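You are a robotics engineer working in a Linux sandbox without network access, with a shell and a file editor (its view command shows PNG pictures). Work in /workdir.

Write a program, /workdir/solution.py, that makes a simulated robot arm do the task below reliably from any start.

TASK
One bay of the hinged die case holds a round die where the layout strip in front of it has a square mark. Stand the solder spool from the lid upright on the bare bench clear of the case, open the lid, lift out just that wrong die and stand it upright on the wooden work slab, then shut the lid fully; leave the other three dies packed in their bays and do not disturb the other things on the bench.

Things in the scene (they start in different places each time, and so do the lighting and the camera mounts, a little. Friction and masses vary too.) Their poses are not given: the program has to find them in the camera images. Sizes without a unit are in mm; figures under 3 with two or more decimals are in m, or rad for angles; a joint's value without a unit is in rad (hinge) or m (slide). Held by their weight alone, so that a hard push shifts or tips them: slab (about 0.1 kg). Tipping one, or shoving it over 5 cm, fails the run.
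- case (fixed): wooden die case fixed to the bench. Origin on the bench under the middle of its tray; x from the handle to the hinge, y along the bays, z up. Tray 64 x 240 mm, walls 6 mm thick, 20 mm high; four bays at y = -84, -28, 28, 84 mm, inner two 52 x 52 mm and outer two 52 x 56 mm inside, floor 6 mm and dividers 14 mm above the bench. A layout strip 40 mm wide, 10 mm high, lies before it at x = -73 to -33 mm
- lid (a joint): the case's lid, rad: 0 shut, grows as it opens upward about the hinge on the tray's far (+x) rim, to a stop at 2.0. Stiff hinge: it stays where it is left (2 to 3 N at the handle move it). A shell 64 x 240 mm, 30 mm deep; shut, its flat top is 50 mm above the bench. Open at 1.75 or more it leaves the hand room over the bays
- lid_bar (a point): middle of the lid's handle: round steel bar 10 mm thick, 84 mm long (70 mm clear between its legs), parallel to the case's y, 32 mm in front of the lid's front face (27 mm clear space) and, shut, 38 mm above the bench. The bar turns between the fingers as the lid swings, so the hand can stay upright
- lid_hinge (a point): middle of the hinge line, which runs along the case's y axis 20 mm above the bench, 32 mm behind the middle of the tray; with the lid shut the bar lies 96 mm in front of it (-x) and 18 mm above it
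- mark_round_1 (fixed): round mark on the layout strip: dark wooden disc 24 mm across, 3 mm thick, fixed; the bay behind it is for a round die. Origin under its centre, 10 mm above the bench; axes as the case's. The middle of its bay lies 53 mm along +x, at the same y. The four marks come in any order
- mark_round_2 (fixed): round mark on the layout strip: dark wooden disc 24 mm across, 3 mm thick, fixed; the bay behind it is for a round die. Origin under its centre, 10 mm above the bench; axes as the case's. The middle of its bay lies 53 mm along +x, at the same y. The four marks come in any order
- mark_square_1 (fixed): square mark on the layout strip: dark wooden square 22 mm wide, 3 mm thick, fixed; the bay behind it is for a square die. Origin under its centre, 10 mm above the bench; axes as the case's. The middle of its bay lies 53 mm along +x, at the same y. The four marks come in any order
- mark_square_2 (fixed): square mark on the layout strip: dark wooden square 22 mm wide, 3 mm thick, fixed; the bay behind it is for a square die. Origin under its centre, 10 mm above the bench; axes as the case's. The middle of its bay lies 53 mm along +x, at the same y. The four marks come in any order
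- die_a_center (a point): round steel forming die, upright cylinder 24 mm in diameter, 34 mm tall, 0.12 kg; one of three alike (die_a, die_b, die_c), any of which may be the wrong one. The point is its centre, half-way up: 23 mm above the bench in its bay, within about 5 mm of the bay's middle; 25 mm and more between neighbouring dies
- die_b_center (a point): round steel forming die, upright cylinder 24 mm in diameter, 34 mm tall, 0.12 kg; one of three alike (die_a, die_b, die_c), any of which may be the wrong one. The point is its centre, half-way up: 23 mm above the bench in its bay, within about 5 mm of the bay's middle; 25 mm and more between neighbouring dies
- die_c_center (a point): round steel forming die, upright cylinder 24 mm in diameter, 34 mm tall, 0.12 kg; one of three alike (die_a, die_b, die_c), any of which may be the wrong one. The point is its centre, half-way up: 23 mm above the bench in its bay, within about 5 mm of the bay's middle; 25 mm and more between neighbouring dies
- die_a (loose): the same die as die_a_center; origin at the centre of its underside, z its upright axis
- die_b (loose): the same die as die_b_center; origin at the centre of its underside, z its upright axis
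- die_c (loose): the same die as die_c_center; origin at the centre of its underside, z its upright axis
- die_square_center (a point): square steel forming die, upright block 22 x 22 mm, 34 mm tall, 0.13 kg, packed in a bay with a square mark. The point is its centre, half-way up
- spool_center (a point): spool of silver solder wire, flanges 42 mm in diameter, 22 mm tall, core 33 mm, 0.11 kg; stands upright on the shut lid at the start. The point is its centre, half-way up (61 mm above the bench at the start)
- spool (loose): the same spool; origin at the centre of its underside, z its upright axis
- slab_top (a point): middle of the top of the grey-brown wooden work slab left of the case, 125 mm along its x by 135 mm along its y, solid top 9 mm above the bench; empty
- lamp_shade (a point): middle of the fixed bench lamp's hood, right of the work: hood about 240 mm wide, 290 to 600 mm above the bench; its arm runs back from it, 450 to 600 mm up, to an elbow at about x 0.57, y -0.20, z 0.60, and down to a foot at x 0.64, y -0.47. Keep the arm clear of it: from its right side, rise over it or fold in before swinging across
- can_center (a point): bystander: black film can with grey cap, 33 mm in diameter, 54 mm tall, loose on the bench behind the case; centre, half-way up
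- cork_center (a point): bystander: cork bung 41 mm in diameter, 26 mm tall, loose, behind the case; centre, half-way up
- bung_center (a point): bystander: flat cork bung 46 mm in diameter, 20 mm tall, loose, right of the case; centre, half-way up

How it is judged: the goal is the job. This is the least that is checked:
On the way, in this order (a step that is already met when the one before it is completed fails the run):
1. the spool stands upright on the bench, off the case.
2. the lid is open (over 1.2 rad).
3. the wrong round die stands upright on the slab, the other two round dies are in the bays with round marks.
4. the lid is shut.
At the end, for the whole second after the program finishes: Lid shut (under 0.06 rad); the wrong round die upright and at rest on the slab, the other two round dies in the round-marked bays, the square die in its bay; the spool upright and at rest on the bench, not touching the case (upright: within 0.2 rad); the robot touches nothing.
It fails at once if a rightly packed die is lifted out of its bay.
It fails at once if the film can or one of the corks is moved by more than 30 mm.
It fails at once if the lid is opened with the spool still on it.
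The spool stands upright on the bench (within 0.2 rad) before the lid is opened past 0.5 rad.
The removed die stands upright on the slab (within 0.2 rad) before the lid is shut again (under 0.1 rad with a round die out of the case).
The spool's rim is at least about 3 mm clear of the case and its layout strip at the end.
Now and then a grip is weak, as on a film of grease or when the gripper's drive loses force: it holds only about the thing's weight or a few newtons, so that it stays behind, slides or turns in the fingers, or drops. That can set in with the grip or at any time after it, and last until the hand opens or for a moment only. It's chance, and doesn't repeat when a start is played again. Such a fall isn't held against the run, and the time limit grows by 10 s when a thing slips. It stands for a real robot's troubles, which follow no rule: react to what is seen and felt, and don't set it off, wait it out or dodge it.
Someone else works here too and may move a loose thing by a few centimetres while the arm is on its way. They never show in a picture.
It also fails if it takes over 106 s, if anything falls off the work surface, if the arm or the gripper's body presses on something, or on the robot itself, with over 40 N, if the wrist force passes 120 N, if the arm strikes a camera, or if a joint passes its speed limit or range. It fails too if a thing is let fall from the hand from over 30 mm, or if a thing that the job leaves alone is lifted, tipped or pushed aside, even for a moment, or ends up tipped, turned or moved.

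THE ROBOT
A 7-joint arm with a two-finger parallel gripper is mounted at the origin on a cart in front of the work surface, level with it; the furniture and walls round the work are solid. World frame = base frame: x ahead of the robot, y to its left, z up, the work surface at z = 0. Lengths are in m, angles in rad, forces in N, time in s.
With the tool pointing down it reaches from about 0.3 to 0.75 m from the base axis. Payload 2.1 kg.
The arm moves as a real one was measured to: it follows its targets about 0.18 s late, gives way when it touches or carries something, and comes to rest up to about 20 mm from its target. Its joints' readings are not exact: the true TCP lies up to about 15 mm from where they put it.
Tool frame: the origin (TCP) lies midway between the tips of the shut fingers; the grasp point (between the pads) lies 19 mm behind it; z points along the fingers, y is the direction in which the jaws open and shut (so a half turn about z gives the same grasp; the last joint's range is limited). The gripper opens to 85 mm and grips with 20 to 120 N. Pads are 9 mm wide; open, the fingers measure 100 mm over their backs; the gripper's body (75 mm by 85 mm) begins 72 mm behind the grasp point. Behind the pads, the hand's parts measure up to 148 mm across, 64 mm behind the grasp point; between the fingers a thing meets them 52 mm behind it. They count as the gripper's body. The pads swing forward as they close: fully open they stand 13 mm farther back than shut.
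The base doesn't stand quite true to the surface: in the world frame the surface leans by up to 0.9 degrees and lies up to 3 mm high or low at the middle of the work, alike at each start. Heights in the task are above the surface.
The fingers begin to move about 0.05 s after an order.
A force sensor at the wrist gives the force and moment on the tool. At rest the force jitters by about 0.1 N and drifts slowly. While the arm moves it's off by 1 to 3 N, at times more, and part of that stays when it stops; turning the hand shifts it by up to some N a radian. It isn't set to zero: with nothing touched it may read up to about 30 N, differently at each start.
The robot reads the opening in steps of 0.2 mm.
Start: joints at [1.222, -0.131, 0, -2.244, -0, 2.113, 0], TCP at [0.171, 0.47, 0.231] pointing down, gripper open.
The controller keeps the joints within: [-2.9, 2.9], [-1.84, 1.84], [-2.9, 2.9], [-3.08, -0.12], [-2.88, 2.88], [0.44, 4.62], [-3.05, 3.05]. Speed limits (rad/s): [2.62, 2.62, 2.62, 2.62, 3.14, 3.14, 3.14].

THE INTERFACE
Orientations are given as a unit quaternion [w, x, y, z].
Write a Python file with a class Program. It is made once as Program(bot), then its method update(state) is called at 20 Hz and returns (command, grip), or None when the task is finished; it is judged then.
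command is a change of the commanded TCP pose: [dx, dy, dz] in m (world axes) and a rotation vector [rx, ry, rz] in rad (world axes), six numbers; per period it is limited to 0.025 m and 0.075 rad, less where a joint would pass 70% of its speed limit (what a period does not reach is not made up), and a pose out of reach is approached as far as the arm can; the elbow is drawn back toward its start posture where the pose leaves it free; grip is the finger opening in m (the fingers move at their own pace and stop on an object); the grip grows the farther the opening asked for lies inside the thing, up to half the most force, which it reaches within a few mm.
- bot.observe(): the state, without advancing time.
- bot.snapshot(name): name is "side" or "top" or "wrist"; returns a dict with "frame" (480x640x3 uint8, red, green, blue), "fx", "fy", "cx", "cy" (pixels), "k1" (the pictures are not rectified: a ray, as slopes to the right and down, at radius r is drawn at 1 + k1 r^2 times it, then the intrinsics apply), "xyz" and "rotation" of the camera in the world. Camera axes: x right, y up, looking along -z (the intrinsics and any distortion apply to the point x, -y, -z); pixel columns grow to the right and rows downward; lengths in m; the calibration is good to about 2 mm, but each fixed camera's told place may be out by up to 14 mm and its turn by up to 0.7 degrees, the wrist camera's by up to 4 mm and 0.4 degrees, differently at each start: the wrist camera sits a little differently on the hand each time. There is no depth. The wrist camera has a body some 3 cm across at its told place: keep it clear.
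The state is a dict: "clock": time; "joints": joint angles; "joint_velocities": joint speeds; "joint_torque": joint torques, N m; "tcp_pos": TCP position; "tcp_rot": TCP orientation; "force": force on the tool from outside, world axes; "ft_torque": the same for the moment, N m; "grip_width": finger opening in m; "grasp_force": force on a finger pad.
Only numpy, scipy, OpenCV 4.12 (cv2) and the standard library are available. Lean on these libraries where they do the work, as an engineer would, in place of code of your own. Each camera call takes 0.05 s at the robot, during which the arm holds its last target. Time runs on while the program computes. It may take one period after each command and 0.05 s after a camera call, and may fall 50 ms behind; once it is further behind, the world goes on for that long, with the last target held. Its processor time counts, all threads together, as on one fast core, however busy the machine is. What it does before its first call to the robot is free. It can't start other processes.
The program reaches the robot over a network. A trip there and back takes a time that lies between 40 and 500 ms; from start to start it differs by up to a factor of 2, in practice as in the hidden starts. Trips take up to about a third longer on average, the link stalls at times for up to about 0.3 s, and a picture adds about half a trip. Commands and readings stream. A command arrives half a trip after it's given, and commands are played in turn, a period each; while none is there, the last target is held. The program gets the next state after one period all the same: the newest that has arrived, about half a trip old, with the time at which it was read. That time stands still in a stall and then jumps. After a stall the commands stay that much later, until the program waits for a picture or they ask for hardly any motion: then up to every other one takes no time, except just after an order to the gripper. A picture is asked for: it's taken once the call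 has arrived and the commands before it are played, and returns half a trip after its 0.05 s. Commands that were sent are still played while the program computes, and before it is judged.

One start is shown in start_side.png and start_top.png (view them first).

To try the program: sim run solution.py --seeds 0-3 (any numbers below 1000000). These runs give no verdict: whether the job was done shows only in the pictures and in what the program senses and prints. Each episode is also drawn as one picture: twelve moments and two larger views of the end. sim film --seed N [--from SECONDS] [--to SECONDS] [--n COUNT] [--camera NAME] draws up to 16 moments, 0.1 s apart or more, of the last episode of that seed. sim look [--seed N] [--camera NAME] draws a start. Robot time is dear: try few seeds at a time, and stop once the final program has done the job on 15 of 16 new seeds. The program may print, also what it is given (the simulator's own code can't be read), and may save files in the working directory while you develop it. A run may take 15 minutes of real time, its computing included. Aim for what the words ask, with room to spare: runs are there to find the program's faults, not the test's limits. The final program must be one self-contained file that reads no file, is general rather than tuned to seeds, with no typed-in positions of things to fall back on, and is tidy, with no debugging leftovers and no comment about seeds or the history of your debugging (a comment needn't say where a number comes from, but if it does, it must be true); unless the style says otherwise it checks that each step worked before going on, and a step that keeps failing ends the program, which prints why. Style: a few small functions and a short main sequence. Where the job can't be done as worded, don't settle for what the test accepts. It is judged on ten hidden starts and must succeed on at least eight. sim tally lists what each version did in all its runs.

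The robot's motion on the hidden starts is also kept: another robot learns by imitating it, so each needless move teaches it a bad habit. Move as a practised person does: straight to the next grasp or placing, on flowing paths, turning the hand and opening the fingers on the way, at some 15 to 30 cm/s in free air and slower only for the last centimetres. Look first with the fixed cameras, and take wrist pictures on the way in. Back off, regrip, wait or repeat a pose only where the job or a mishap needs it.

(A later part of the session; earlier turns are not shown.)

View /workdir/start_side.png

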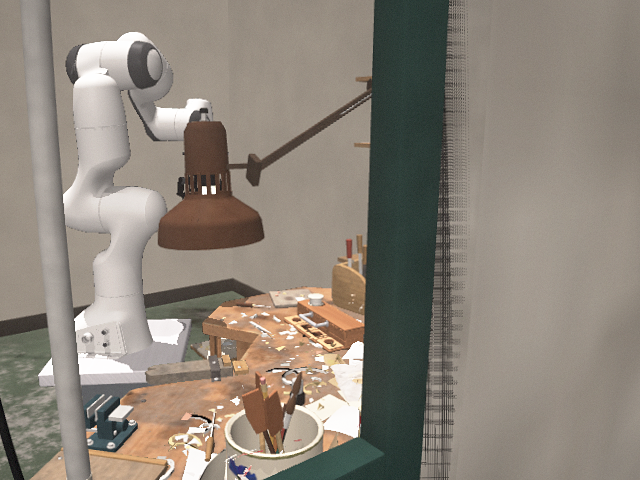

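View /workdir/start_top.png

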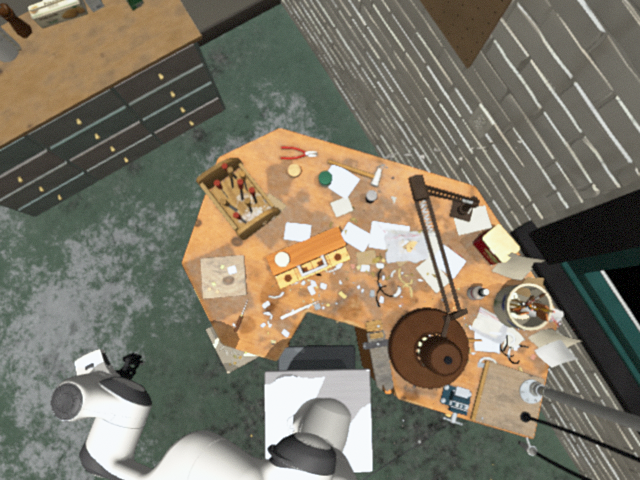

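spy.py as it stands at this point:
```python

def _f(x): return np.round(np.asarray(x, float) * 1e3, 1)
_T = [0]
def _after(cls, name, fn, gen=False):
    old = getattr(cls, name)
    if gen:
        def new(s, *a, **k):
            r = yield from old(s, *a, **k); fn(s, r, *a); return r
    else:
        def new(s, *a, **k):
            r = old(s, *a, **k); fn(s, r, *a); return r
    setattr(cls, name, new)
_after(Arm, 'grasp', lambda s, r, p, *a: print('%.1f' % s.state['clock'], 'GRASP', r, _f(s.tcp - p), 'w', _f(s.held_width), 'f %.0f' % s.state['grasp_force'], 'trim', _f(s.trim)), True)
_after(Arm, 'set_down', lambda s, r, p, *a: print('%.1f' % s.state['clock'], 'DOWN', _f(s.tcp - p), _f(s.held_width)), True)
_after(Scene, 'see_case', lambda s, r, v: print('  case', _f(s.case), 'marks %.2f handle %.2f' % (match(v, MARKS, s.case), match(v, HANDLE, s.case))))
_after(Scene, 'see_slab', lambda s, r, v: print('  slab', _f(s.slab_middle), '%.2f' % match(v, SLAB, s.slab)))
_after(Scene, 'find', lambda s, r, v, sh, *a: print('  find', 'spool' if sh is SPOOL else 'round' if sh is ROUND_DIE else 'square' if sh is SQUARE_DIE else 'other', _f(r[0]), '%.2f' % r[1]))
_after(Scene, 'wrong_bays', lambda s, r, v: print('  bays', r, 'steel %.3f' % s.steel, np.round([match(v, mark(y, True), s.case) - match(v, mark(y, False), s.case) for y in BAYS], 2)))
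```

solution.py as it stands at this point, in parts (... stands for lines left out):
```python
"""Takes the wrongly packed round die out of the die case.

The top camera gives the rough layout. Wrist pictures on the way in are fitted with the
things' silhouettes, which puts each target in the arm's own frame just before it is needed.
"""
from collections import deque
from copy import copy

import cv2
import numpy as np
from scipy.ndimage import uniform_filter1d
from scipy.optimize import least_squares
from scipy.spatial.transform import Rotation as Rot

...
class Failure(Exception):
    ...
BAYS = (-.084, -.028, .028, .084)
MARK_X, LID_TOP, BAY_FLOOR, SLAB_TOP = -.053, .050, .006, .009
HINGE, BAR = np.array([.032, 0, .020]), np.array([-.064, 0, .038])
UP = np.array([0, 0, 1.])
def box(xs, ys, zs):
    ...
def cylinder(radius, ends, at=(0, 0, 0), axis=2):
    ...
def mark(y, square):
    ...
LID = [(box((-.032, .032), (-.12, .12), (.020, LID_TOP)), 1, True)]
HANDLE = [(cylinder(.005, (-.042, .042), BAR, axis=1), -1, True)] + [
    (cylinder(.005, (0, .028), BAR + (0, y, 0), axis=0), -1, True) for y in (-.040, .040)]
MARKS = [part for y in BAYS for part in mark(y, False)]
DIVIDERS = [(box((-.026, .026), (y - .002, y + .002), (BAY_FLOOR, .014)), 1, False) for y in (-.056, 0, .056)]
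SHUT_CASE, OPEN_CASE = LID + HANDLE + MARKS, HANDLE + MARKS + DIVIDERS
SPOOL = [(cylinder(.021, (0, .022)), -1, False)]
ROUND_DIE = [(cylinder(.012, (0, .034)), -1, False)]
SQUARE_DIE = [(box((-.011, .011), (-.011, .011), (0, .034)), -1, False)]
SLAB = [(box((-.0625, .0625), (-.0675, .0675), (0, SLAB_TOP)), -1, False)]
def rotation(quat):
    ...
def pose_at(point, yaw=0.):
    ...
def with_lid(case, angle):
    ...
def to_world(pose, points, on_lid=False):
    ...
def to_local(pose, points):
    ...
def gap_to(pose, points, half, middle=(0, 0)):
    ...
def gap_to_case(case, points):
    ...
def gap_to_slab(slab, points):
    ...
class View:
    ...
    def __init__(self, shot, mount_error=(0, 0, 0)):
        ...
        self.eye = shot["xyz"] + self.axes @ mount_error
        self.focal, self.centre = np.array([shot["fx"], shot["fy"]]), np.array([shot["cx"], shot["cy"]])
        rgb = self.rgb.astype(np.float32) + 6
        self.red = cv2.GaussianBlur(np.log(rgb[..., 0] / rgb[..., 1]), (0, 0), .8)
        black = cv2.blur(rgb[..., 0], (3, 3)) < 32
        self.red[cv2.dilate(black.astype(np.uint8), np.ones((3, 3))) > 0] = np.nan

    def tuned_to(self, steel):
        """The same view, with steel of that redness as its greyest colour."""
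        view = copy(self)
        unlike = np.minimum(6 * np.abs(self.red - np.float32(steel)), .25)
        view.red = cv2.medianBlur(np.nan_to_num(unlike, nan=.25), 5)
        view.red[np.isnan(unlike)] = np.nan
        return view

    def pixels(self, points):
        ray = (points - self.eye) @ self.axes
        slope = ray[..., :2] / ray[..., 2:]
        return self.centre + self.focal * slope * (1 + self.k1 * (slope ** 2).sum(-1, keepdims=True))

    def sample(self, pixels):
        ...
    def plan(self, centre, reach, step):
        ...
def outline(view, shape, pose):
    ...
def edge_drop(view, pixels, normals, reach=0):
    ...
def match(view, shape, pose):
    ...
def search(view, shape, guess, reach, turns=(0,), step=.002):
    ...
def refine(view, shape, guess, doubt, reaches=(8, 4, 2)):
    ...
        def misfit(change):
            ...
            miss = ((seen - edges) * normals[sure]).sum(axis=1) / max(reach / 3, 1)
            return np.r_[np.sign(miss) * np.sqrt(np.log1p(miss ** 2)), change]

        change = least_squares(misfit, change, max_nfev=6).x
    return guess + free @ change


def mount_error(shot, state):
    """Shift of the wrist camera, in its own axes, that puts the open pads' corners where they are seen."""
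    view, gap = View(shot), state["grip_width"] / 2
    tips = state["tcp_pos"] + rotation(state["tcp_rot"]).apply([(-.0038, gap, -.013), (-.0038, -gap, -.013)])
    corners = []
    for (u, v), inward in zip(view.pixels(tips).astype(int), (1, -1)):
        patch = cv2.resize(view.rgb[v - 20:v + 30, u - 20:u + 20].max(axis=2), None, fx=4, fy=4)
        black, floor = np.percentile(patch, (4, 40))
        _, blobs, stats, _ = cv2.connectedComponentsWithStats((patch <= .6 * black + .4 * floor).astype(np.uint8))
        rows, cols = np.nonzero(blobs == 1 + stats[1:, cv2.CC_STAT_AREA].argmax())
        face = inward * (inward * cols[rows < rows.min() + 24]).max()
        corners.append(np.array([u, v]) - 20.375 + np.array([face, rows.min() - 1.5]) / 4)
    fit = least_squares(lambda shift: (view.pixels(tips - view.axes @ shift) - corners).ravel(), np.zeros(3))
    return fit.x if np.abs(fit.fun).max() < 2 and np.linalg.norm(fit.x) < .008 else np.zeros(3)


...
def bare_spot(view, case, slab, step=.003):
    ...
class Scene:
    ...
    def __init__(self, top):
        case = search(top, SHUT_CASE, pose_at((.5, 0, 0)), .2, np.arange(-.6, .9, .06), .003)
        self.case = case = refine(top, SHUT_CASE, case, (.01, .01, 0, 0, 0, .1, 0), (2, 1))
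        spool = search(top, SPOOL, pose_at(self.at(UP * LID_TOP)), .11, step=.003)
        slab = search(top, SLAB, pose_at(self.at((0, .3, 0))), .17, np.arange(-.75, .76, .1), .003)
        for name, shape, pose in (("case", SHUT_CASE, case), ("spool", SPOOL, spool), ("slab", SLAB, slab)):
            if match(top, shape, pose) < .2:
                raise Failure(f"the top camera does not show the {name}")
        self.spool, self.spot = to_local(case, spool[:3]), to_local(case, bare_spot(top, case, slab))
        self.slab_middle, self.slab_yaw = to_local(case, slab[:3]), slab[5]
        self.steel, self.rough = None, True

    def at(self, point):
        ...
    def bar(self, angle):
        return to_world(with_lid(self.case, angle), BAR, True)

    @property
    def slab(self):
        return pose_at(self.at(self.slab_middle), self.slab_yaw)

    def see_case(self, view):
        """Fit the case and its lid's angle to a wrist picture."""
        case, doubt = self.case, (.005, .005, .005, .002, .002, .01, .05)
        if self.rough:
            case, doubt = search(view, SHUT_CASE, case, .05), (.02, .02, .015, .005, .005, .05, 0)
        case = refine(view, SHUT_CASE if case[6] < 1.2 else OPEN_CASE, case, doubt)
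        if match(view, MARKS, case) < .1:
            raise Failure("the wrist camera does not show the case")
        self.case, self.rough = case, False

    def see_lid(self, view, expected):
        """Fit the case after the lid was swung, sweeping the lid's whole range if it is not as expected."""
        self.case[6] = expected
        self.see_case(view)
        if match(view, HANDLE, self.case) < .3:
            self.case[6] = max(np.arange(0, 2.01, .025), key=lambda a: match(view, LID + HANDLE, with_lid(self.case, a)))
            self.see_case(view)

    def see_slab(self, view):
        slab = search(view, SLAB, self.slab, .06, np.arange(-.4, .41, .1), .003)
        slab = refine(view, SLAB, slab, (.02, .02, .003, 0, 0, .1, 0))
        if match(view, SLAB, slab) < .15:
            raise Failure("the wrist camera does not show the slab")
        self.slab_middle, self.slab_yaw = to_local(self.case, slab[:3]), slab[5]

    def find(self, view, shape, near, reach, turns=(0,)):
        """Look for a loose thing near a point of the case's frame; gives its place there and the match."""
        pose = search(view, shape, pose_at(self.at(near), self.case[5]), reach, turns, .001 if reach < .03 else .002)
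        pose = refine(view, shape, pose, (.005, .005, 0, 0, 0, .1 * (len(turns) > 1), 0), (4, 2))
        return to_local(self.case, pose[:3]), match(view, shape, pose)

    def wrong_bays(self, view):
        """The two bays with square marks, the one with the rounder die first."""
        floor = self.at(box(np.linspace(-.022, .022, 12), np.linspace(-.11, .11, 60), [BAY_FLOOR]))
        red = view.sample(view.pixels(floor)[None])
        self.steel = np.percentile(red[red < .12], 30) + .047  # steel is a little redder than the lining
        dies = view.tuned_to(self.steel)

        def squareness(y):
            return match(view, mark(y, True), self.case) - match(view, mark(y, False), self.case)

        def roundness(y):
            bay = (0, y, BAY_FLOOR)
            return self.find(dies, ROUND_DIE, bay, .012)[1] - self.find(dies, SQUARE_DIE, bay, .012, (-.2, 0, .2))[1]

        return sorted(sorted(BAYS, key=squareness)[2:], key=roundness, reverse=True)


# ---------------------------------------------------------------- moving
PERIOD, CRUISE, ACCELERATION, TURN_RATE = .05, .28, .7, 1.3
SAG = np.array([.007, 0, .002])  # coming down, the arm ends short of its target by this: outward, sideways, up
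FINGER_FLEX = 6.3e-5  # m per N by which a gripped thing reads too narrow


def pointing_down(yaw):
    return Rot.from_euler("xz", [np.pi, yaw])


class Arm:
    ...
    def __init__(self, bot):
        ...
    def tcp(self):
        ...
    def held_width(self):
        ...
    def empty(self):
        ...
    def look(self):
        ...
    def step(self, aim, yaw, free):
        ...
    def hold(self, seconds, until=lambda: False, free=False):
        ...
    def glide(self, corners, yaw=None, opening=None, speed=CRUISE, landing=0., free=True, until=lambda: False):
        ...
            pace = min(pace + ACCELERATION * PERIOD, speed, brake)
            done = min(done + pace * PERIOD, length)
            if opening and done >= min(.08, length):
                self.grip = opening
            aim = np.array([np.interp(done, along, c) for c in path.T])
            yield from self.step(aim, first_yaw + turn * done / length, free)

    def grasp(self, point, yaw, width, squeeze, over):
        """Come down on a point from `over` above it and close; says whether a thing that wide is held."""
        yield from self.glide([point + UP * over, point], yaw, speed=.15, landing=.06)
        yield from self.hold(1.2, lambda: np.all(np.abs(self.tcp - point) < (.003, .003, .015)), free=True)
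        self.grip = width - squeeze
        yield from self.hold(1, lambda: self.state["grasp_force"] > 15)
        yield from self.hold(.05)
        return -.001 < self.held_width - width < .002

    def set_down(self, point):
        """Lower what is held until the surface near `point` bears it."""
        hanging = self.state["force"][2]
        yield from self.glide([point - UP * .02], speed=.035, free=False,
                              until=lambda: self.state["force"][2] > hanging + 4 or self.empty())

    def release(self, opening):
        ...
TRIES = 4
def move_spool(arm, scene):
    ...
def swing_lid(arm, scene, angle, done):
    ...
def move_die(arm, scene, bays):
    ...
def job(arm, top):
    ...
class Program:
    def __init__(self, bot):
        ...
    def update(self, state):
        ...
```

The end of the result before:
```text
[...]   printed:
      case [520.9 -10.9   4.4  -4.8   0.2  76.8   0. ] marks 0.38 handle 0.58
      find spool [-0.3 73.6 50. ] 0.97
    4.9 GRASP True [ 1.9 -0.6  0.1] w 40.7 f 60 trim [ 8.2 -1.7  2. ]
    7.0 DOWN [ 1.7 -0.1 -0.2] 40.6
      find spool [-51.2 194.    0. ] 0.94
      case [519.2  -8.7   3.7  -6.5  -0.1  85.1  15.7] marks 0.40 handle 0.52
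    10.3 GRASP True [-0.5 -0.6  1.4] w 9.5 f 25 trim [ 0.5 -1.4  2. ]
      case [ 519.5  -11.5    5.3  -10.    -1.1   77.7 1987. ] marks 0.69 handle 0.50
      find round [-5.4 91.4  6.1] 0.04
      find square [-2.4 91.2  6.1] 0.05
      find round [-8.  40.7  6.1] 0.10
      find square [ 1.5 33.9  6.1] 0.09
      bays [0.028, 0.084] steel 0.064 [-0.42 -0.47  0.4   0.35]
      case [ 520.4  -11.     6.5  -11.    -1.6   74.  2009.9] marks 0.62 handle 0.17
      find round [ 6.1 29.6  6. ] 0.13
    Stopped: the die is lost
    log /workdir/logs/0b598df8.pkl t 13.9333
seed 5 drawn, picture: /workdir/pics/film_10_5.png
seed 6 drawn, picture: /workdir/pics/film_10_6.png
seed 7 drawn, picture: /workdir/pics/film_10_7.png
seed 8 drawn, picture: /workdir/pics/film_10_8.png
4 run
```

```bash
cd /workdir; cat > t3.py <<'E'
import pickle,cv2,numpy as np,glob
o=[]
for n in ['0b4c25be','0b57fe54','0b4f2541','0b597dbc','0b598df8']:
  log,pics=pickle.load(open(f'logs/{n}.pkl','rb'))
  r=[]
  for f in (np.rot90(pics[5][1]['frame'][10:390,350:510]),pics[6][1]['frame'][150:310,200:420]):
    L=cv2.GaussianBlur(np.log(f.astype(np.float32)+6),(0,0),1)
    r+=[f[...,::-1],np.dstack([(L[...,2]-L[...,1])*1200+100,0*L[...,0]+110,(L[...,0]-L[...,1])*1200+110]).clip(0,255).astype(np.uint8)]
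  o.append(np.hstack(r))
cv2.imwrite('w.png',cv2.resize(np.vstack(o),None,fx=1.65,fy=1.65,interpolation=cv2.INTER_CUBIC))
E
python3 t3.py
```

View /workdir/w.png

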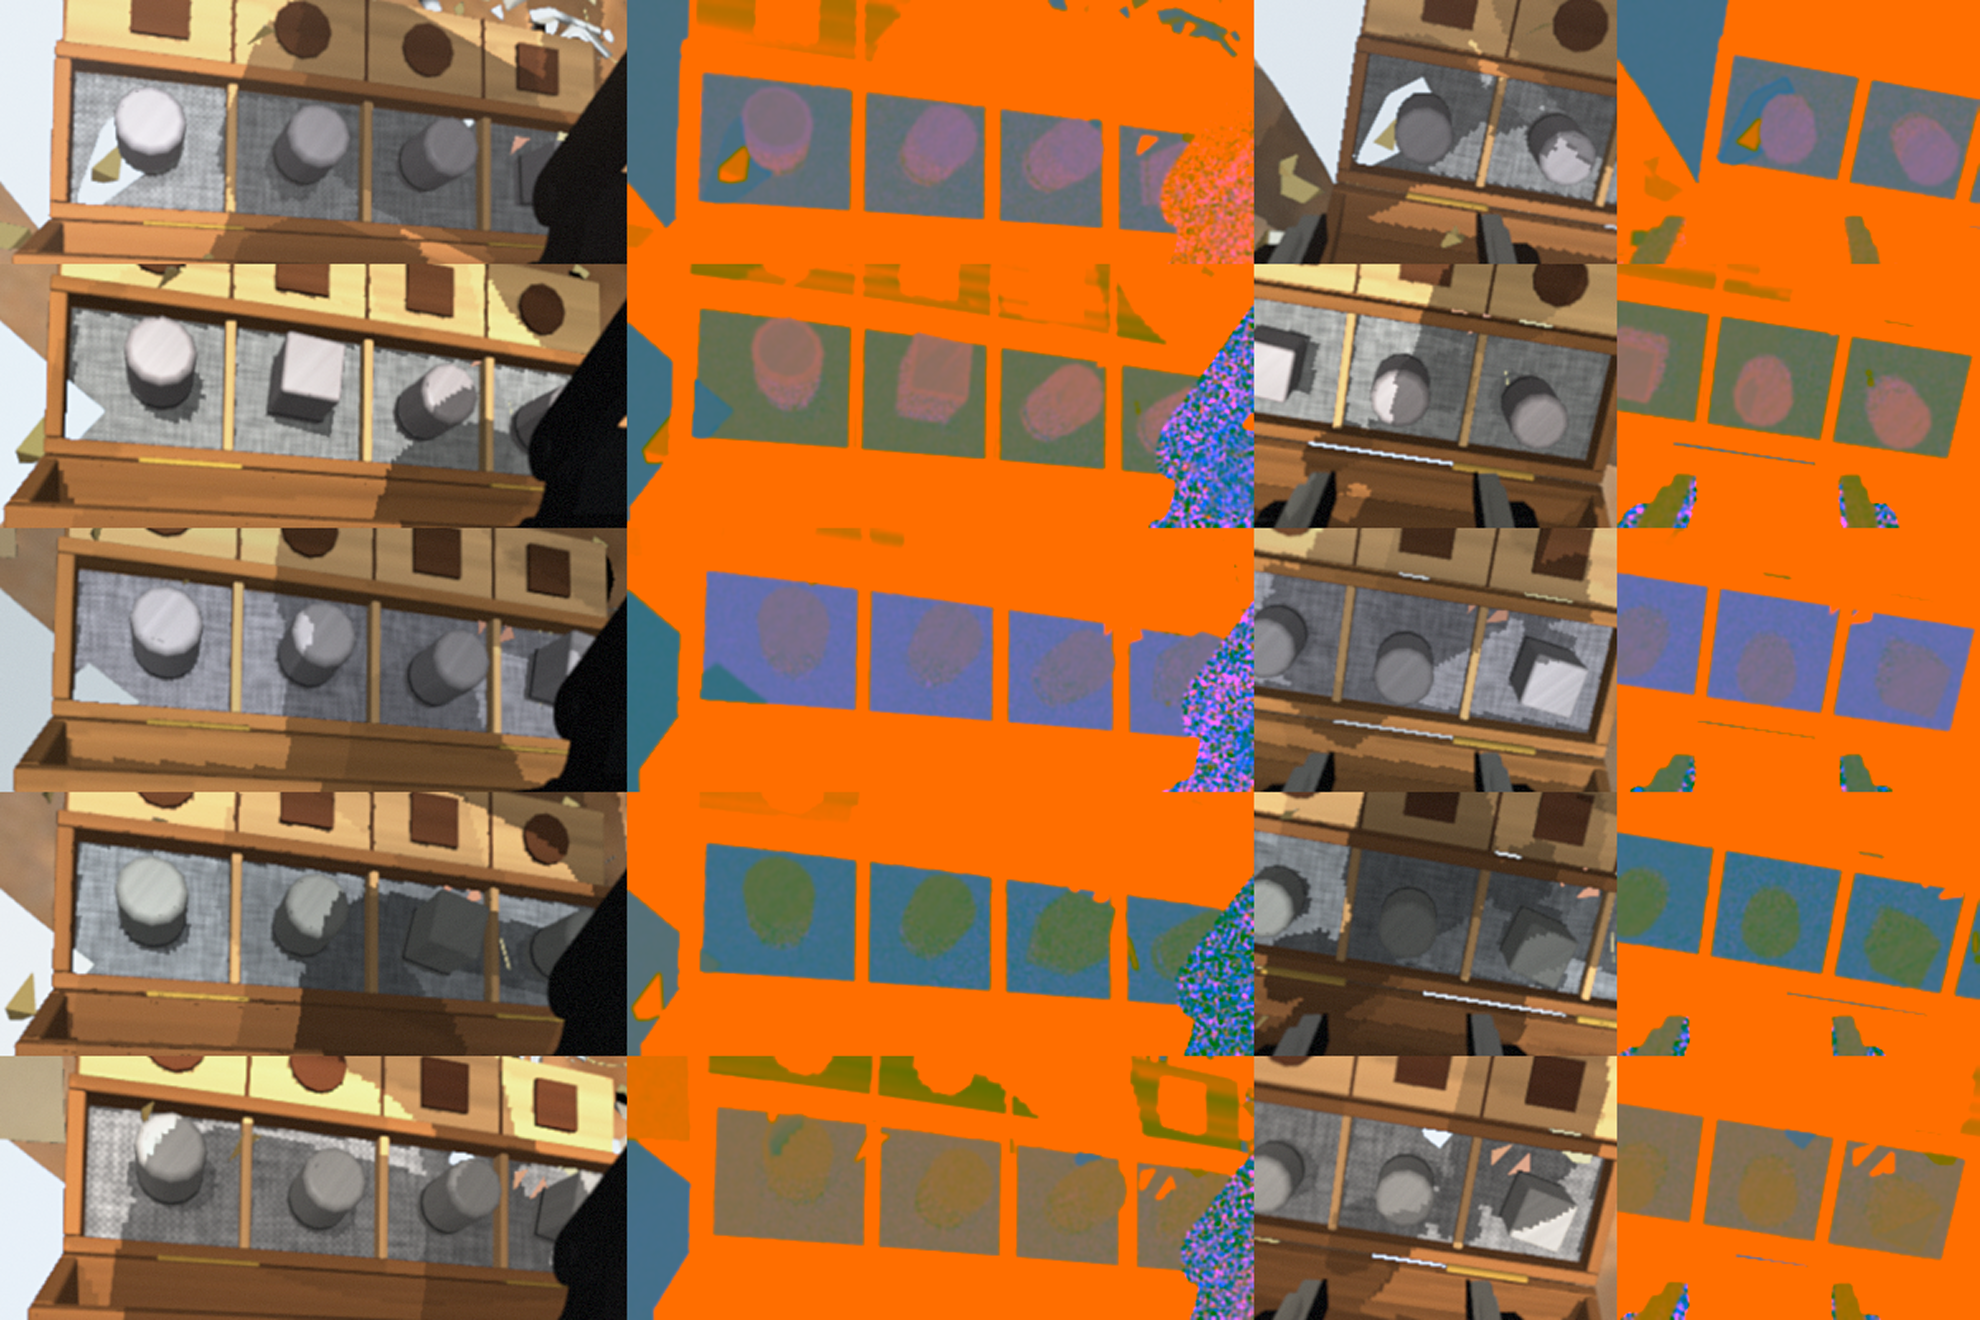

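```bash
cd /workdir; cat > t4.py <<'E'
from solution import *
import pickle,time
np.set_printoptions(precision=2,suppress=True,linewidth=200)
def grain(view,sig=.8,eps=.012,kc=3,ts=.8):
    log=np.log(view.rgb.astype(np.float32)+6)
    grey=log.mean(axis=2,keepdims=True)
    im=cv2.GaussianBlur(grey+kc*(log-grey),(0,0),sig)
    gx,gy=(cv2.Sobel(im,-1,*d,scale=1/8) for d in ((1,0),(0,1)))
    T=cv2.GaussianBlur(np.dstack([(gx*gx-gy*gy).mean(2),2*(gx*gy).mean(2),(gx*gx+gy*gy).mean(2)]),(0,0),ts)
    return T[...,:2]/(T[...,2:]+eps**2*4)
RD=ROUND_DIE+[(cylinder(.0115,(.034,)),-1,False)]
SD=SQUARE_DIE+[(box((-.0105,.0105),(-.0105,.0105),(.034,)),-1,False)]
def fit(view,G,shape,guess,reach,turns=(0,),step=.001):
    t=np.arange(-reach,reach+1e-6,step);sh=box(t,t,[0]);best=[]
    for a in turns:
        pose=guess+pose_at((0,0,0),a)
        p,n,l=outline(view,shape,pose)
        px=view.pixels(to_world(pose,p,l)+sh[:,None]).astype(np.float32)
        s=(cv2.remap(G,px,None,cv2.INTER_LINEAR)*np.c_[n[:,0]**2-n[:,1]**2,2*n[:,0]*n[:,1]]).sum(2).mean(1)
        best.append((s.max(),pose+pose_at(sh[s.argmax()])))
    return max(best,key=lambda b:b[0])
def draw(v,items,k=2):
    im=cv2.resize(v.rgb[...,::-1].copy(),None,fx=k,fy=k)
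    for sh,p in items:
        pts,n,l=outline(v,sh,p)
        for u in v.pixels(to_world(p,pts,l)): cv2.circle(im,tuple(np.round((u+.5)*k-.5).astype(int)),1,(255,255,0),-1)
    return im
cases={'0b4c25be':([538.5,-12.6,5.2,-11.9,1.3,342.3,1880.7],3),'0b57fe54':([535.6,15.3,4.8,-17,-5.9,152.5,1978.7],1),'0b4f2541':([529.8,4.9,4.8,-15.3,-3.6,133.2,1978.4],3),'0b597dbc':([529.5,20.6,5.3,-14.6,-3.1,139.5,1983.2],2),'0b598df8':([519.5,-11.5,5.3,-10,-1.1,77.7,1987],3)}
o=[]
for n,(c,sq) in cases.items():
    log,pics=pickle.load(open(f'logs/{n}.pkl','rb'));me=mount_error(pics[1][1],pics[1][2]);print(n,me*1e3,'square at',sq);r=[]
    for i in (5,6):
        v=View(pics[i][1],me);case=refine(v,OPEN_CASE,np.array(c)/1e3,(.005,.005,.005,.002,.002,.01,0));t=time.process_time();G=grain(v);it=[];s=''
        for y in BAYS:
            g=pose_at(to_world(case,np.array([0,y,BAY_FLOOR])),case[5])
            a=fit(v,G,RD,g,.012);b=fit(v,G,SD,g,.009,np.arange(-.75,.76,.125))
            s+=' | %.2f %.2f %s'%(a[0],b[0],(to_local(case,a[1][:3])[:2]-(0,y))*1e3);it.append((RD,a[1]) if a[0]>b[0] else (SD,b[1]))
        print(s,round(time.process_time()-t,2));im=draw(v,it);r.append(np.rot90(im[20:780,700:1020]) if i==5 else im[300:620,200:1200])
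    o.append(np.hstack(r))
cv2.imwrite('w.png',np.vstack(o))
E
python3 t4.py
```

View /workdir/w.png

```text
0b4c25be [-1.58  1.47 -2.41] square at 3
 | 0.77 0.55 [ 0.27 -2.22] | 0.81 0.55 [-0.94  0.34] | 0.67 0.49 [-2.56 -1.21] | 0.19 0.18 [2.95 5.32] 0.15
 | 0.68 0.49 [-1.96 -2.48] | 0.68 0.51 [-1.88  0.68] | 0.65 0.46 [-2.9  -2.14] | 0.57 0.77 [ 1.88 -0.68] 0.15
0b57fe54 [-2.5   3.33  0.61] square at 1
 | 0.78 0.52 [-1.67  2.28] | 0.50 0.76 [-0.84  1.14] | 0.76 0.49 [ 0.53 -3.12] | 0.32 0.34 [ 0.84 -1.14] 0.15
 | 0.68 0.47 [-3.34  4.57] | 0.47 0.75 [-3.43 -2.5 ] | 0.69 0.54 [ 0.68 -2.13] | 0.76 0.45 [ 1.51 -3.27] 0.15
0b4f2541 [-2.75 -0.7   3.61] square at 3
 | 0.83 0.60 [1.26 1.85] | 0.82 0.50 [0. 0.] | 0.72 0.48 [ 2.84 -1.39] | 0.27 0.33 [-6.08 -0.2 ] 0.16
 | 0.66 0.50 [0.52 3.97] | 0.63 0.43 [-0.86  1.12] | 0.70 0.52 [ 1.98 -0.26] | 0.47 0.77 [-0.99  0.13] 0.15
0b597dbc [-0.6  -0.43  1.4 ] square at 2
 | 0.79 0.59 [ 1.7  -2.26] | 0.69 0.46 [-0.28 -1.98] | 0.39 0.59 [-2.12 -0.71] | 0.24 0.26 [-0.85  1.13] 0.15
 | 0.70 0.47 [-1.13 -0.85] | 0.58 0.46 [-1.13 -0.85] | 0.43 0.64 [ 3.68 -2.54] | 0.77 0.54 [-0.85  1.13] 0.15
0b598df8 [-0.24 -1.27  0.74] square at 3
 | 0.64 0.47 [-1.99  0.15] | 0.68 0.46 [3.07 0.76] | 0.71 0.44 [-0.92  1.07] | 0.24 0.29 [-2.99  0.23] 0.15
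 | 0.71 0.45 [-2.99  0.23] | 0.68 0.47 [1.15 1.92] | 0.58 0.43 [-1.92  1.15] | 0.38 0.68 [ 1.   -0.08] 0.15
```

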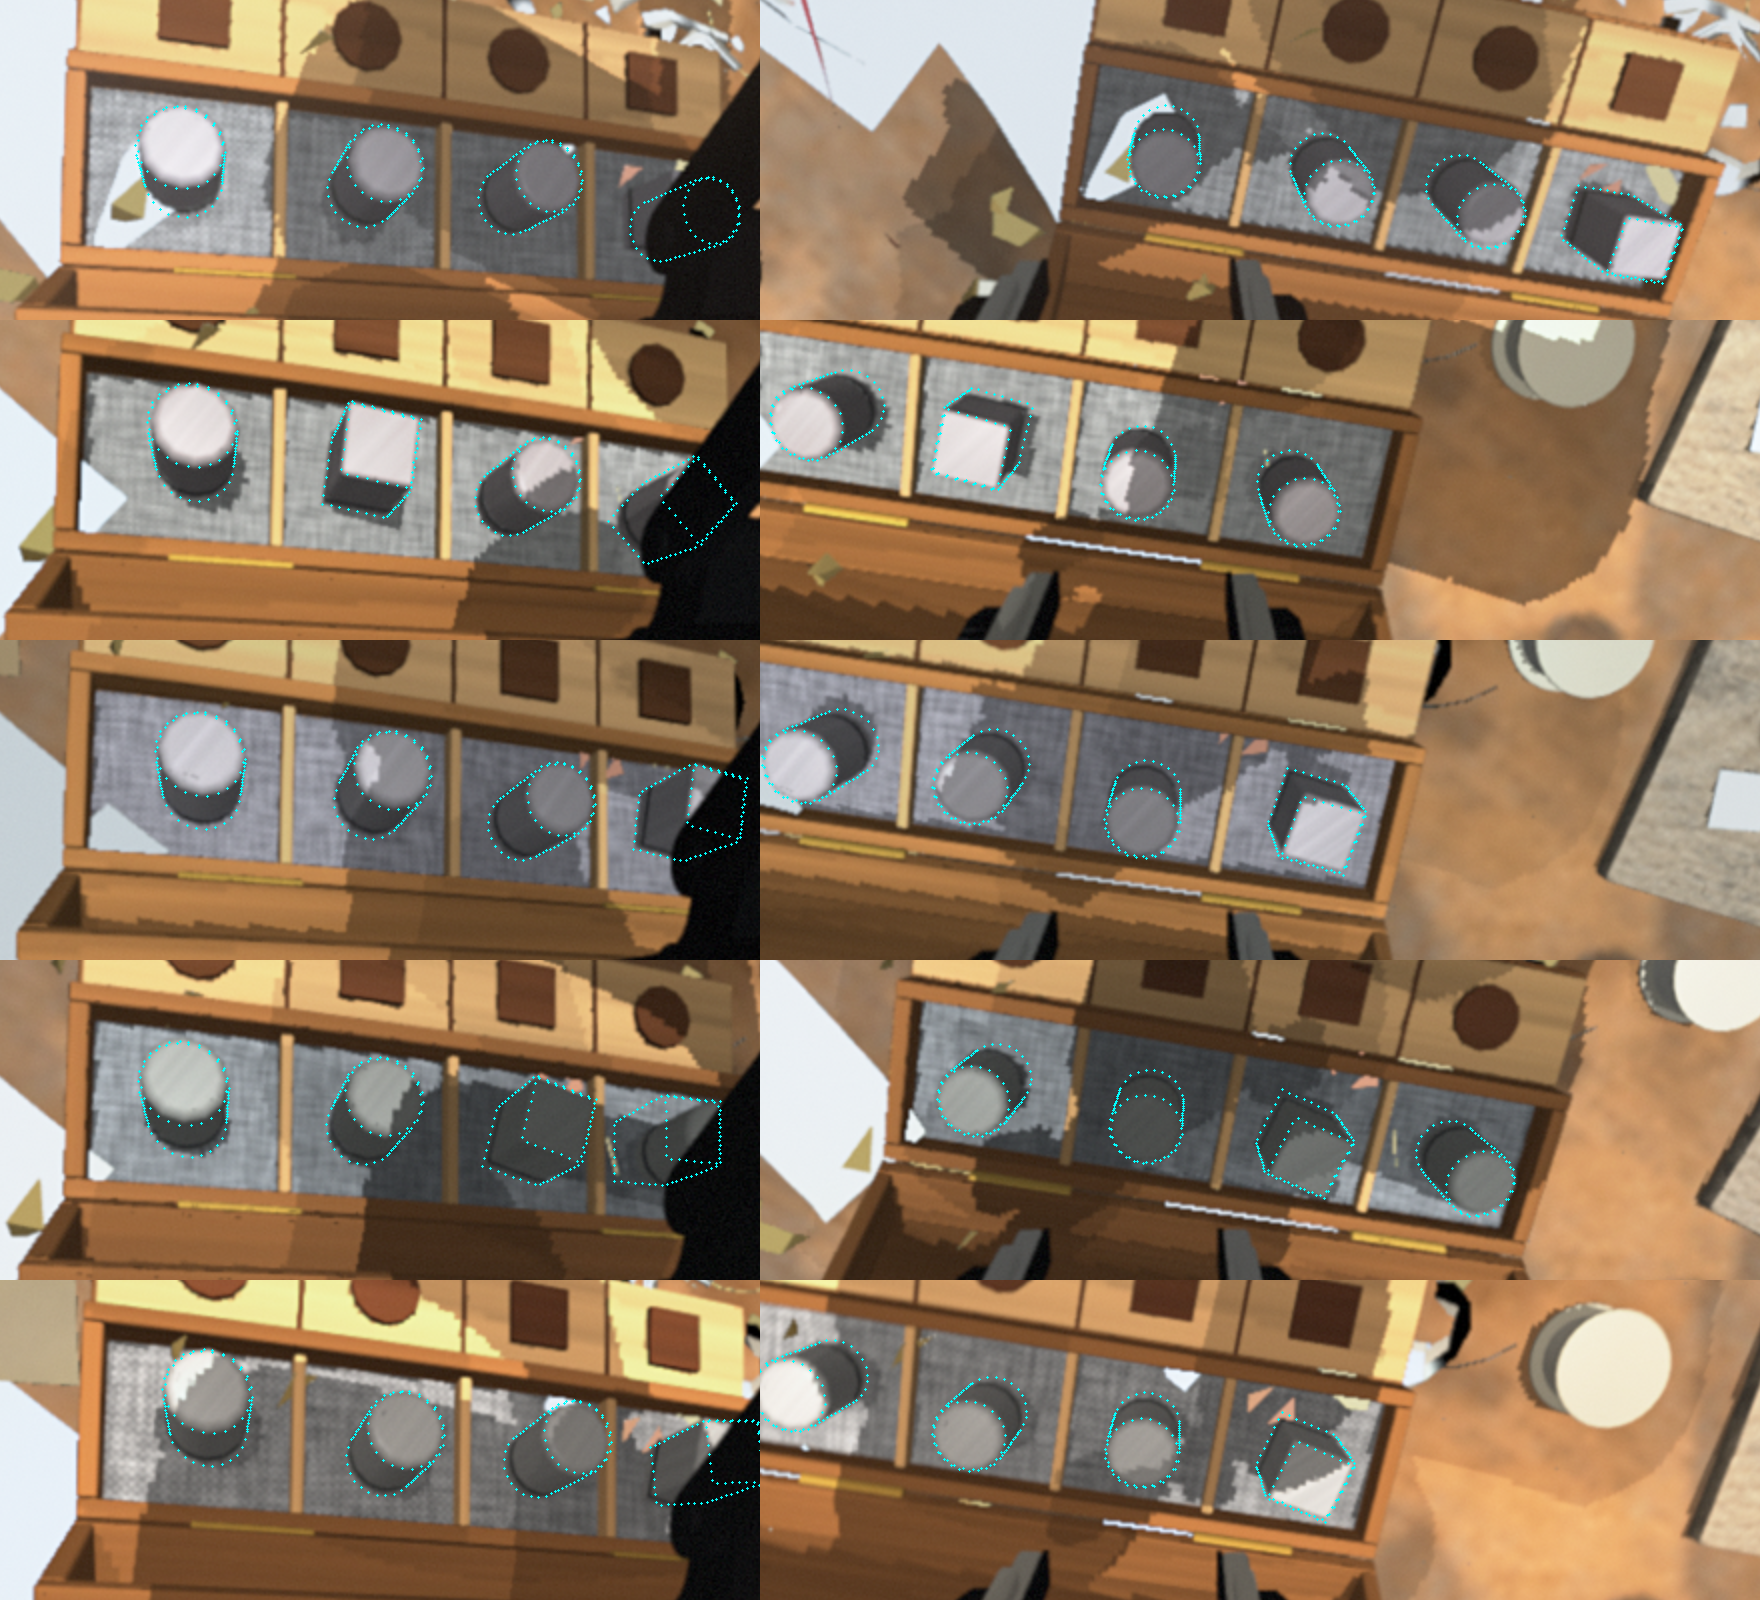

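```bash
cd /workdir; python3 - <<'E'
s=open('solution.py').read()
def rep(a,b):
    global s
    assert a in s,a
    s=s.replace(a,b)
def between(a,b,new):
    global s
    i=s.index(a);j=s.index(b,i);s=s[:i]+new+s[j:]
rep("from collections import deque\nfrom copy import copy\n","from collections import deque, namedtuple\nfrom functools import cached_property\n")
between("SPOOL = [","SLAB = [",'''SPOOL = [(cylinder(.021, ends), -1, False) for ends in ((0, .022), (.022,))]
ROUND_DIE = [(cylinder(.012, (0, .034)), -1, False), (cylinder(.0115, (.034,)), -1, False)]
SQUARE_DIE = [(box((-r, r), (-r, r), zs), -1, False) for r, zs in ((.011, (0, .034)), (.0105, (.034,)))]
''')
between("    def tuned_to","    def pixels",'''    @cached_property
    def grain(self):
        """Direction of the local edge, light or dark, as (cos, sin) of twice its normal; short where faint."""
        log = np.log(self.rgb.astype(np.float32) + 6)
        vivid = cv2.GaussianBlur(3 * log - 2 * log.mean(axis=2, keepdims=True), (0, 0), .8)
        du, dv = (cv2.Sobel(vivid, -1, *order, scale=1 / 8) for order in ((1, 0), (0, 1)))
        uu, vv, uv = (cv2.GaussianBlur(cv2.transform(product, np.ones((1, 3))), (0, 0), .8)
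                      for product in (du * du, dv * dv, du * dv))
        return np.dstack([uu - vv, 2 * uv]) / (uu + vv + .0017)[..., None]

''')
rep('''def mount_error(shot''','''def trace(view, shape, places, yaw):
    """Which of some neighbouring places best lays a shape's outline along the picture's grain: (score, place)."""
    middle = places.mean(axis=0)
    points, normals, _ = outline(view, shape, pose_at(middle, yaw))
    pixels = view.pixels(Rot.from_euler("z", yaw).apply(points) + places[:, None]).astype(np.float32)
    wanted = np.column_stack([normals[:, 0] ** 2 - normals[:, 1] ** 2, 2 * normals.prod(axis=1)])
    scores = np.tensordot(cv2.remap(view.grain, pixels, None, cv2.INTER_LINEAR), wanted) / len(points)
    return scores.max(), places[scores.argmax()]


def mount_error(shot''')
rep("        self.steel, self.rough = None, True\n","        self.packed, self.rough = [], True\n")
between("    def see_case","    def see_slab",'''    def floor(self, points):
        """Height of what a thing would stand on at points of the case's frame."""
        x, y = points[..., 0], points[..., 1]
        beside = np.abs(y) > .12
        return np.select([gap_to_slab(self.slab, self.at(points)) < 0, beside | (x > .032) | (x < -.073), x < -.032],
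                         [SLAB_TOP, 0, .010], LID_TOP if self.case[6] < 1.2 else BAY_FLOOR)

    def see_case(self, view, lid_doubt=0.):
        """Fit the case to a wrist picture."""
        case, doubt = self.case, (.005, .005, .005, .002, .002, .01, lid_doubt)
        if self.rough:
            case, doubt = search(view, SHUT_CASE, case, .05), (.02, .02, .015, .005, .005, .05, 0)
        case = refine(view, SHUT_CASE if case[6] < 1.2 else OPEN_CASE, case, doubt)
        if max(match(view, MARKS, case), match(view, HANDLE, case)) > .25:
            self.case, self.rough = case, False
        elif self.rough:
            raise Failure("the wrist camera does not show the case")

    def see_lid(self, view, lowest, highest):
        """Fit the case and its lid, which is within those angles unless the picture shows otherwise."""
        for angles in (np.arange(max(lowest, 0), min(highest, 2) + .01, .025), np.arange(0, 2.01, .025)):
            self.case[6] = max(angles, key=lambda angle: match(view, LID + HANDLE, with_lid(self.case, angle)))
            self.see_case(view, lid_doubt=.1)
            if match(view, HANDLE, self.case) > .25:
                return

''')
between("    def find(","\n\n# ---------------------------------------------------------------- moving",'''    def find(self, view, shape, near, reach, turns=(0,)):
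        """Look for a standing thing, other than the packed dies, round a point of the case's frame: (score, place)."""
        step = .001 if reach < .02 else .002
        ticks = np.arange(-reach, reach + step / 2, step)
        strips = np.array_split(ticks, len(ticks) // 40 + 1)
        hits = [(0, self.at(near))]
        for places in (box(xs, ys, [0]) + (*near[:2], 0) for xs in strips for ys in strips):
            places[:, 2] = self.floor(places)
            for y in self.packed:
                places = places[np.hypot(places[:, 0], places[:, 1] - y) > .02]
            hits += [trace(view, shape, self.at(places), self.case[5] + turn) for turn in turns if len(places)]
        score, place = max(hits, key=lambda hit: hit[0])
        place = to_local(self.case, place)
        return (score, place) if step == .001 else self.find(view, shape, place, .004, turns)

    def wrong_die(self, view):
        """Place of the round die in a square-marked bay. The other three are noted as packed."""
        def squareness(y):
            return match(view, mark(y, True), self.case) - match(view, mark(y, False), self.case)

        def roundness(y):
            return (self.find(view, ROUND_DIE, (0, y, 0), .012)[0]
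                    - self.find(view, SQUARE_DIE, (0, y, 0), .008, np.arange(-.75, .76, .125))[0])

        wrong = max(sorted(BAYS, key=squareness)[2:], key=roundness)
        self.packed = [y for y in BAYS if y != wrong]
        return np.array([0, wrong, BAY_FLOOR])
''')
between("    def grasp(","    def set_down",'''    def hop(self, point, lift, yaw, opening):
        """Rise clear by `lift`, then cross over to a point."""
        high = self.aim[2] + lift
        arch = [np.r_[self.aim[:2], high], np.r_[point[:2], max(high, point[2])]] if lift else []
        yield from self.glide(arch + [point], yaw, opening)

    def grasp(self, point, yaw, width, squeeze):
        """Come down on a point and close; says whether a thing that wide is firmly held."""
        above = np.r_[point[:2], min(point[2] + .045, self.aim[2])]
        yield from self.glide([above, point], yaw, speed=.15, landing=.06)
        yield from self.hold(1.2, lambda: np.all(np.abs(self.tcp - point) < (.003, .003, .015)), free=True)
        self.grip = width - squeeze
        yield from self.hold(1, lambda: self.state["grasp_force"] > 15)
        yield from self.hold(.05)
        return self.state["grasp_force"] > 10 and -.001 < self.held_width - width < .002

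''')
between("TRIES = 4","class Program",'''TRIES = 5
SEEN = .45  # least score at which a thing counts as seen standing
# `tips` is the fingertips' height over the thing's underside, `leeway` how far from its place it is first looked for.
Thing = namedtuple("Thing", "name shape width opening tips leeway carry is_placed")


def carry_spool(arm, scene, tips):
    """Bring the held spool to just over its spot on the bench; gives the hand's goal."""
    goal = scene.at(scene.spot + UP * tips)
    high = scene.at(UP * (LID_TOP + tips + .02))[2]
    yield from arm.glide([np.r_[arm.aim[:2], high], np.r_[goal[:2], high], goal + UP * .012], landing=.05, until=arm.empty)
    return goal


def spool_is_placed(scene, place):
    gaps = gap_to_case(scene.case, scene.at(place)), gap_to_slab(scene.slab, scene.at(place)) + .008
    return min(gaps) > .03 and np.linalg.norm(place - scene.spot) < .05


def carry_die(arm, scene, tips):
    """Bring the held die over the packed ones to just over the middle of the slab; gives the hand's goal."""
    start, slab = to_local(scene.case, arm.aim), scene.slab_middle
    ys = [start[1]] + [.125] * int(start[1] < .125)
    over_case = [(np.interp(y, (start[1], slab[1]), (start[0], slab[0])), y, .066 + tips) for y in ys]
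    yield from arm.glide(scene.at(over_case + [slab + UP * (SLAB_TOP + tips + .035)]), speed=.24, until=arm.empty)
    if not arm.empty():
        scene.see_slab(arm.look())
    goal = scene.at(scene.slab_middle + UP * (SLAB_TOP + tips))
    yield from arm.glide([goal + UP * .025, goal + UP * .012], landing=.05, until=arm.empty)
    return goal


def die_is_placed(scene, place):
    return gap_to_slab(scene.slab, scene.at(place)) < -.025


def move_thing(arm, scene, thing, place, yaw, lift):
    """Pick a thing up near `place` and stand it where it belongs, fetching it again if it slips."""
    reach = thing.leeway
    for _ in range(TRIES):
        yield from arm.hop(scene.at(place + UP * .082), lift, yaw, thing.opening)
        view = arm.look()
        scene.see_case(view)
        score, seen = scene.find(view, thing.shape, place, reach)
        reach, lift = .03, .03
        if score < SEEN:
            print(f"The {thing.name} is not where it was; looking round for it.")
            score, seen = scene.find(view, thing.shape, place, .12)
            place, lift = (seen, .01) if score > SEEN else (place + UP * .05, 0)
            continue
        if thing.is_placed(scene, seen):
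            return
        place = seen
        if (yield from arm.grasp(scene.at(place + UP * thing.tips), yaw, thing.width, .008)):
            goal = yield from thing.carry(arm, scene, thing.tips)
            yield from arm.set_down(goal)
            place = to_local(scene.case, arm.tcp)
            place[2] = scene.floor(place)
            if not arm.empty():
                yield from arm.release(thing.width + .021)
                score, seen = scene.find(arm.look(), thing.shape, place, .012)
                if score > SEEN and thing.is_placed(scene, seen):
                    return
        print(f"The {thing.name} was not held or does not stand right; trying again.")
        yield from arm.release(thing.opening)
    raise Failure(f"the {thing.name} could not be stood in its place")


def swing_lid(arm, scene, toward, is_done):
    """Swing the lid by its bar, aiming a little far as the arm gives; gives the picture that shows it done."""
    across = scene.case[5] + np.pi / 2
    for _ in range(TRIES):
        hover = scene.bar(scene.case[6]) + UP * .04
        yield from arm.glide([np.r_[arm.aim[:2], min(arm.aim[2] + .07, hover[2])], hover], across, opening=.03)
        scene.see_lid(arm.look(), scene.case[6] - .05, scene.case[6] + .05)
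        arc = np.array([scene.bar(angle) - UP * .015 for angle in np.linspace(scene.case[6], toward, 40)])
        if (yield from arm.grasp(arc[0], across, .010, .0025)):
            yield from arm.glide(arc, speed=.15, landing=.06, free=False, until=arm.empty)
            yield from arm.hold(.2, arm.empty)
        yield from arm.release(.03)
        view = arm.look()
        scene.see_lid(view, toward - .3, toward + .4)
        if is_done(scene.case[6]):
            return view
        print(f"The lid stayed at {scene.case[6]:.2f} rad; trying again.")
    raise Failure("the lid could not be swung all the way")


def job(arm, top):
    scene = Scene(top)
    spool = Thing("spool", SPOOL, .041, .068, .005, .045, carry_spool, spool_is_placed)
    die = Thing("die", ROUND_DIE, .024, .040, .018, .016, carry_die, die_is_placed)
    yield from move_thing(arm, scene, spool, scene.spool, scene.case[5] + np.pi / 2, lift=0)
    view = yield from swing_lid(arm, scene, 1.96, lambda angle: angle > 1.78)
    yield from move_thing(arm, scene, die, scene.wrong_die(view), scene.case[5], lift=.045)
    yield from swing_lid(arm, scene, -.14, lambda angle: angle < .03)
    yield from arm.glide([arm.aim + UP * .07])


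''')
open('solution.py','w').write(s)
s=open('spy.py').read()
i=s.index("_after(Scene, 'see_case'")
s=s[:i]+'''_after(Scene, 'see_case', lambda s, r, v, *a: print('  case', _f(s.case)))
_after(Scene, 'see_lid', lambda s, r, v, *a: print('  marks %.2f handle %.2f' % (match(v, MARKS, s.case), match(v, HANDLE, s.case))))
_after(Scene, 'see_slab', lambda s, r, v: print('  slab', _f(s.slab_middle), '%.2f' % match(v, SLAB, s.slab)))
_after(Scene, 'find', lambda s, r, v, sh, n, re, *a: re > .005 and print('  find', 'spool' if sh is SPOOL else 'round' if sh is ROUND_DIE else 'square' if sh is SQUARE_DIE else 'other', _f(r[1]), '%.2f' % r[0]))
_after(Scene, 'wrong_die', lambda s, r, v: print('  wrong', r[1], np.round([match(v, mark(y, True), s.case) - match(v, mark(y, False), s.case) for y in BAYS], 2)))
'''
open('spy.py','w').write(s)
E
cat > t5.py <<'E'
exec(open('solution.py').read()+open('spy.py').read())
import pickle,time
np.set_printoptions(precision=3,suppress=True,linewidth=200)
for n in ['0b4c25be','0b57fe54','0b597dbc']:
    log,pics=pickle.load(open(f'logs/{n}.pkl','rb'));me=mount_error(pics[1][1],pics[1][2]);V=lambda i:View(pics[i][1],me)
    def T(l,f):
        t=time.process_time();r=f();print('      [%s %.0f ms]'%(l,(time.process_time()-t)*1e3));return r
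    s=T('top',lambda:Scene(View(pics[0][1])));v=V(2)
    T('case',lambda:s.see_case(v));T('spool',lambda:s.find(v,SPOOL,s.spool,.045));T('wide',lambda:s.find(v,SPOOL,s.spool+(0,.07,0),.12))
    s.find(V(3),SPOOL,s.spot,.012);print('absent');s.find(V(4),SPOOL,s.spool,.12)
    T('lid',lambda:s.see_lid(V(4),-.05,.05));v=V(5);T('lid',lambda:s.see_lid(v,1.66,2.3));d=T('wrong',lambda:s.wrong_die(v))
    v=V(6);s.see_case(v);s.find(v,ROUND_DIE,d,.016);s.find(v,ROUND_DIE,d,.12);s.see_slab(V(7));s.find(V(8),ROUND_DIE,s.slab_middle,.012)
    v=V(9);s.see_lid(v,s.case[6]-.05,s.case[6]+.05);print('absent');s.find(v,ROUND_DIE,d,.03);s.find(v,ROUND_DIE,d,.12)
    for i in range(10,len(pics)): T('lid',lambda:s.see_lid(V(i),-.44,.26))
E
python3 t5.py
```

```text
      [top 180 ms]
  case [539.3 -10.7   4.6  -7.3   2.6 340.3   0. ]
      [case 32 ms]
  find spool [-5.6 34.2 50. ] 0.92
      [spool 36 ms]
  find spool [-5.6 34.2 50. ] 0.92
      [wide 92 ms]
  find spool [-27.2 194.1  -0. ] 0.92
absent
  find spool [-52.6  81.2  10. ] 0.49
  case [537.8  -8.6   4.5  -9.9   2.4 349.6   2.6]
  marks 0.38 handle 0.57
      [lid 29 ms]
  case [ 538.5  -12.5    5.2  -12.     1.5  342.4 1879.8]
  marks 0.53 handle 0.40
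      [lid 36 ms]
  find round [  0. -86.   6.] 0.78
  find square [ -3. -86.   6.] 0.56
  find round [ 3. 89.  6.] 0.19
  find square [ 7. 91.  6.] 0.18
  wrong -0.084 [ 0.27 -0.29 -0.31  0.29]
      [wrong 71 ms]
  case [ 537.5  -13.8    4.3  -13.     1.3  345.9 1879.8]
  find round [ -2. -86.   6.] 0.69
  find round [ -2. -86.   6.] 0.69
  slab [ 10.7 315.3   3.5] 0.53
  find round [  6.7 316.3   9. ] 0.77
  case [ 539.2  -13.3    5.8  -15.2    0.5  343.  1884.6]
  marks 0.57 handle 0.48
absent
  find round [ -6. -67.   6.] 0.52
  find round [-41.  19.  10.] 0.56
  case [538.1  -7.6   4.7 -17.6   0.3 345.8  79.7]
  marks 0.14 handle 0.44
      [lid 35 ms]
  case [537.2  -8.6   4.6 -18.7  -0.1 346.  109.6]
  marks 0.39 handle 0.56
      [lid 31 ms]
  case [537.4  -7.3   4.4 -19.5  -0.4 347.4   0.8]
  marks 0.24 handle 0.52
      [lid 32 ms]
      [top 174 ms]
  case [535.1  15.5   2.8 -13.   -5.3 151.    0. ]
      [case 30 ms]
  find spool [ 3.7 -7.3 50. ] 0.92
      [spool 33 ms]
  find spool [ 3.7 -7.3 50. ] 0.92
      [wide 89 ms]
  find spool [-63.6 174.2  -0. ] 0.90
absent
  find spool [-53.3 -91.3  10. ] 0.56
  case [534.9  18.7   2.8 -14.2  -5.2 159.   11.5]
  marks 0.48 handle 0.51
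      [lid 27 ms]
  case [ 535.6   15.3    4.8  -17.    -6.   152.4 1978.4]
  marks 0.64 handle 0.47
      [lid 34 ms]
  find round [ -1. -27.   6.] 0.50
  find square [ -2. -29.   6.] 0.76
  find round [ 1. 25.  6.] 0.75
  find square [-1. 26.  6.] 0.50
  wrong 0.028 [-0.35  0.35  0.37 -0.32]
      [wrong 71 ms]
  case [ 536.8   15.4    6.6  -18.4   -6.6  154.5 1978.4]
  find round [-0. 25.  6.] 0.68
  find round [ 0. 25.  6.] 0.67
  slab [-59.6 298.5   2.2] 0.48
  find round [-61.6 300.5   9. ] 0.79
  case [ 535.8   14.1    4.8  -19.3   -7.1  150.2 1989.2]
  marks 0.74 handle 0.47
absent
  find round [15. 35.  6.] 0.40
  find round [-42.  69.  10.] 0.69
  case [534.8  20.1   3.1 -19.8  -7.9 157.7   3.6]
  marks 0.31 handle 0.42
      [lid 32 ms]
      [top 174 ms]
  case [528.3  21.8   2.9 -11.3  -2.5 137.5   0. ]
      [case 28 ms]
  find spool [ -5.2 -38.7  50. ] 0.95
      [spool 32 ms]
  find spool [ -5.2 -38.7  50. ] 0.95
      [wide 88 ms]
  find spool [-81.8 171.2   0. ] 0.89
absent
  find spool [-53.2  64.3  10. ] 0.51
  case [529.   25.3   4.3 -12.7  -2.4 142.3  -1.5]
  marks 0.51 handle 0.58
      [lid 26 ms]
  case [ 529.5   20.6    5.3  -14.6   -3.2  139.7 1983.7]
  marks 0.65 handle 0.50
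      [lid 33 ms]
  find round [  0. -30.   6.] 0.68
  find square [  0. -30.   6.] 0.46
  find round [-2. 27.  6.] 0.38
  find square [ 1. 26.  6.] 0.59
  wrong -0.028 [-0.43  0.36  0.4  -0.34]
      [wrong 66 ms]
  case [ 529.9   20.3    5.8  -15.    -3.5  139.9 1983.7]
  find round [ -1. -29.   6.] 0.58
  find round [-56. -77.  10.] 0.63
  slab [-32.7 281.8   3.1] 0.58
  find round [-34.7 283.8   9. ] 0.64
  case [ 529.8   19.7    5.1  -15.7   -4.1  136.5 1985.9]
  marks 0.72 handle 0.51
absent
  find round [ -4. -43.   6.] 0.38
  find round [-40.  68.  10.] 0.65
  case [528.6  26.    4.4 -15.8  -3.9 140.5  -2.1]
  marks 0.33 handle 0.47
      [lid 30 ms]
```

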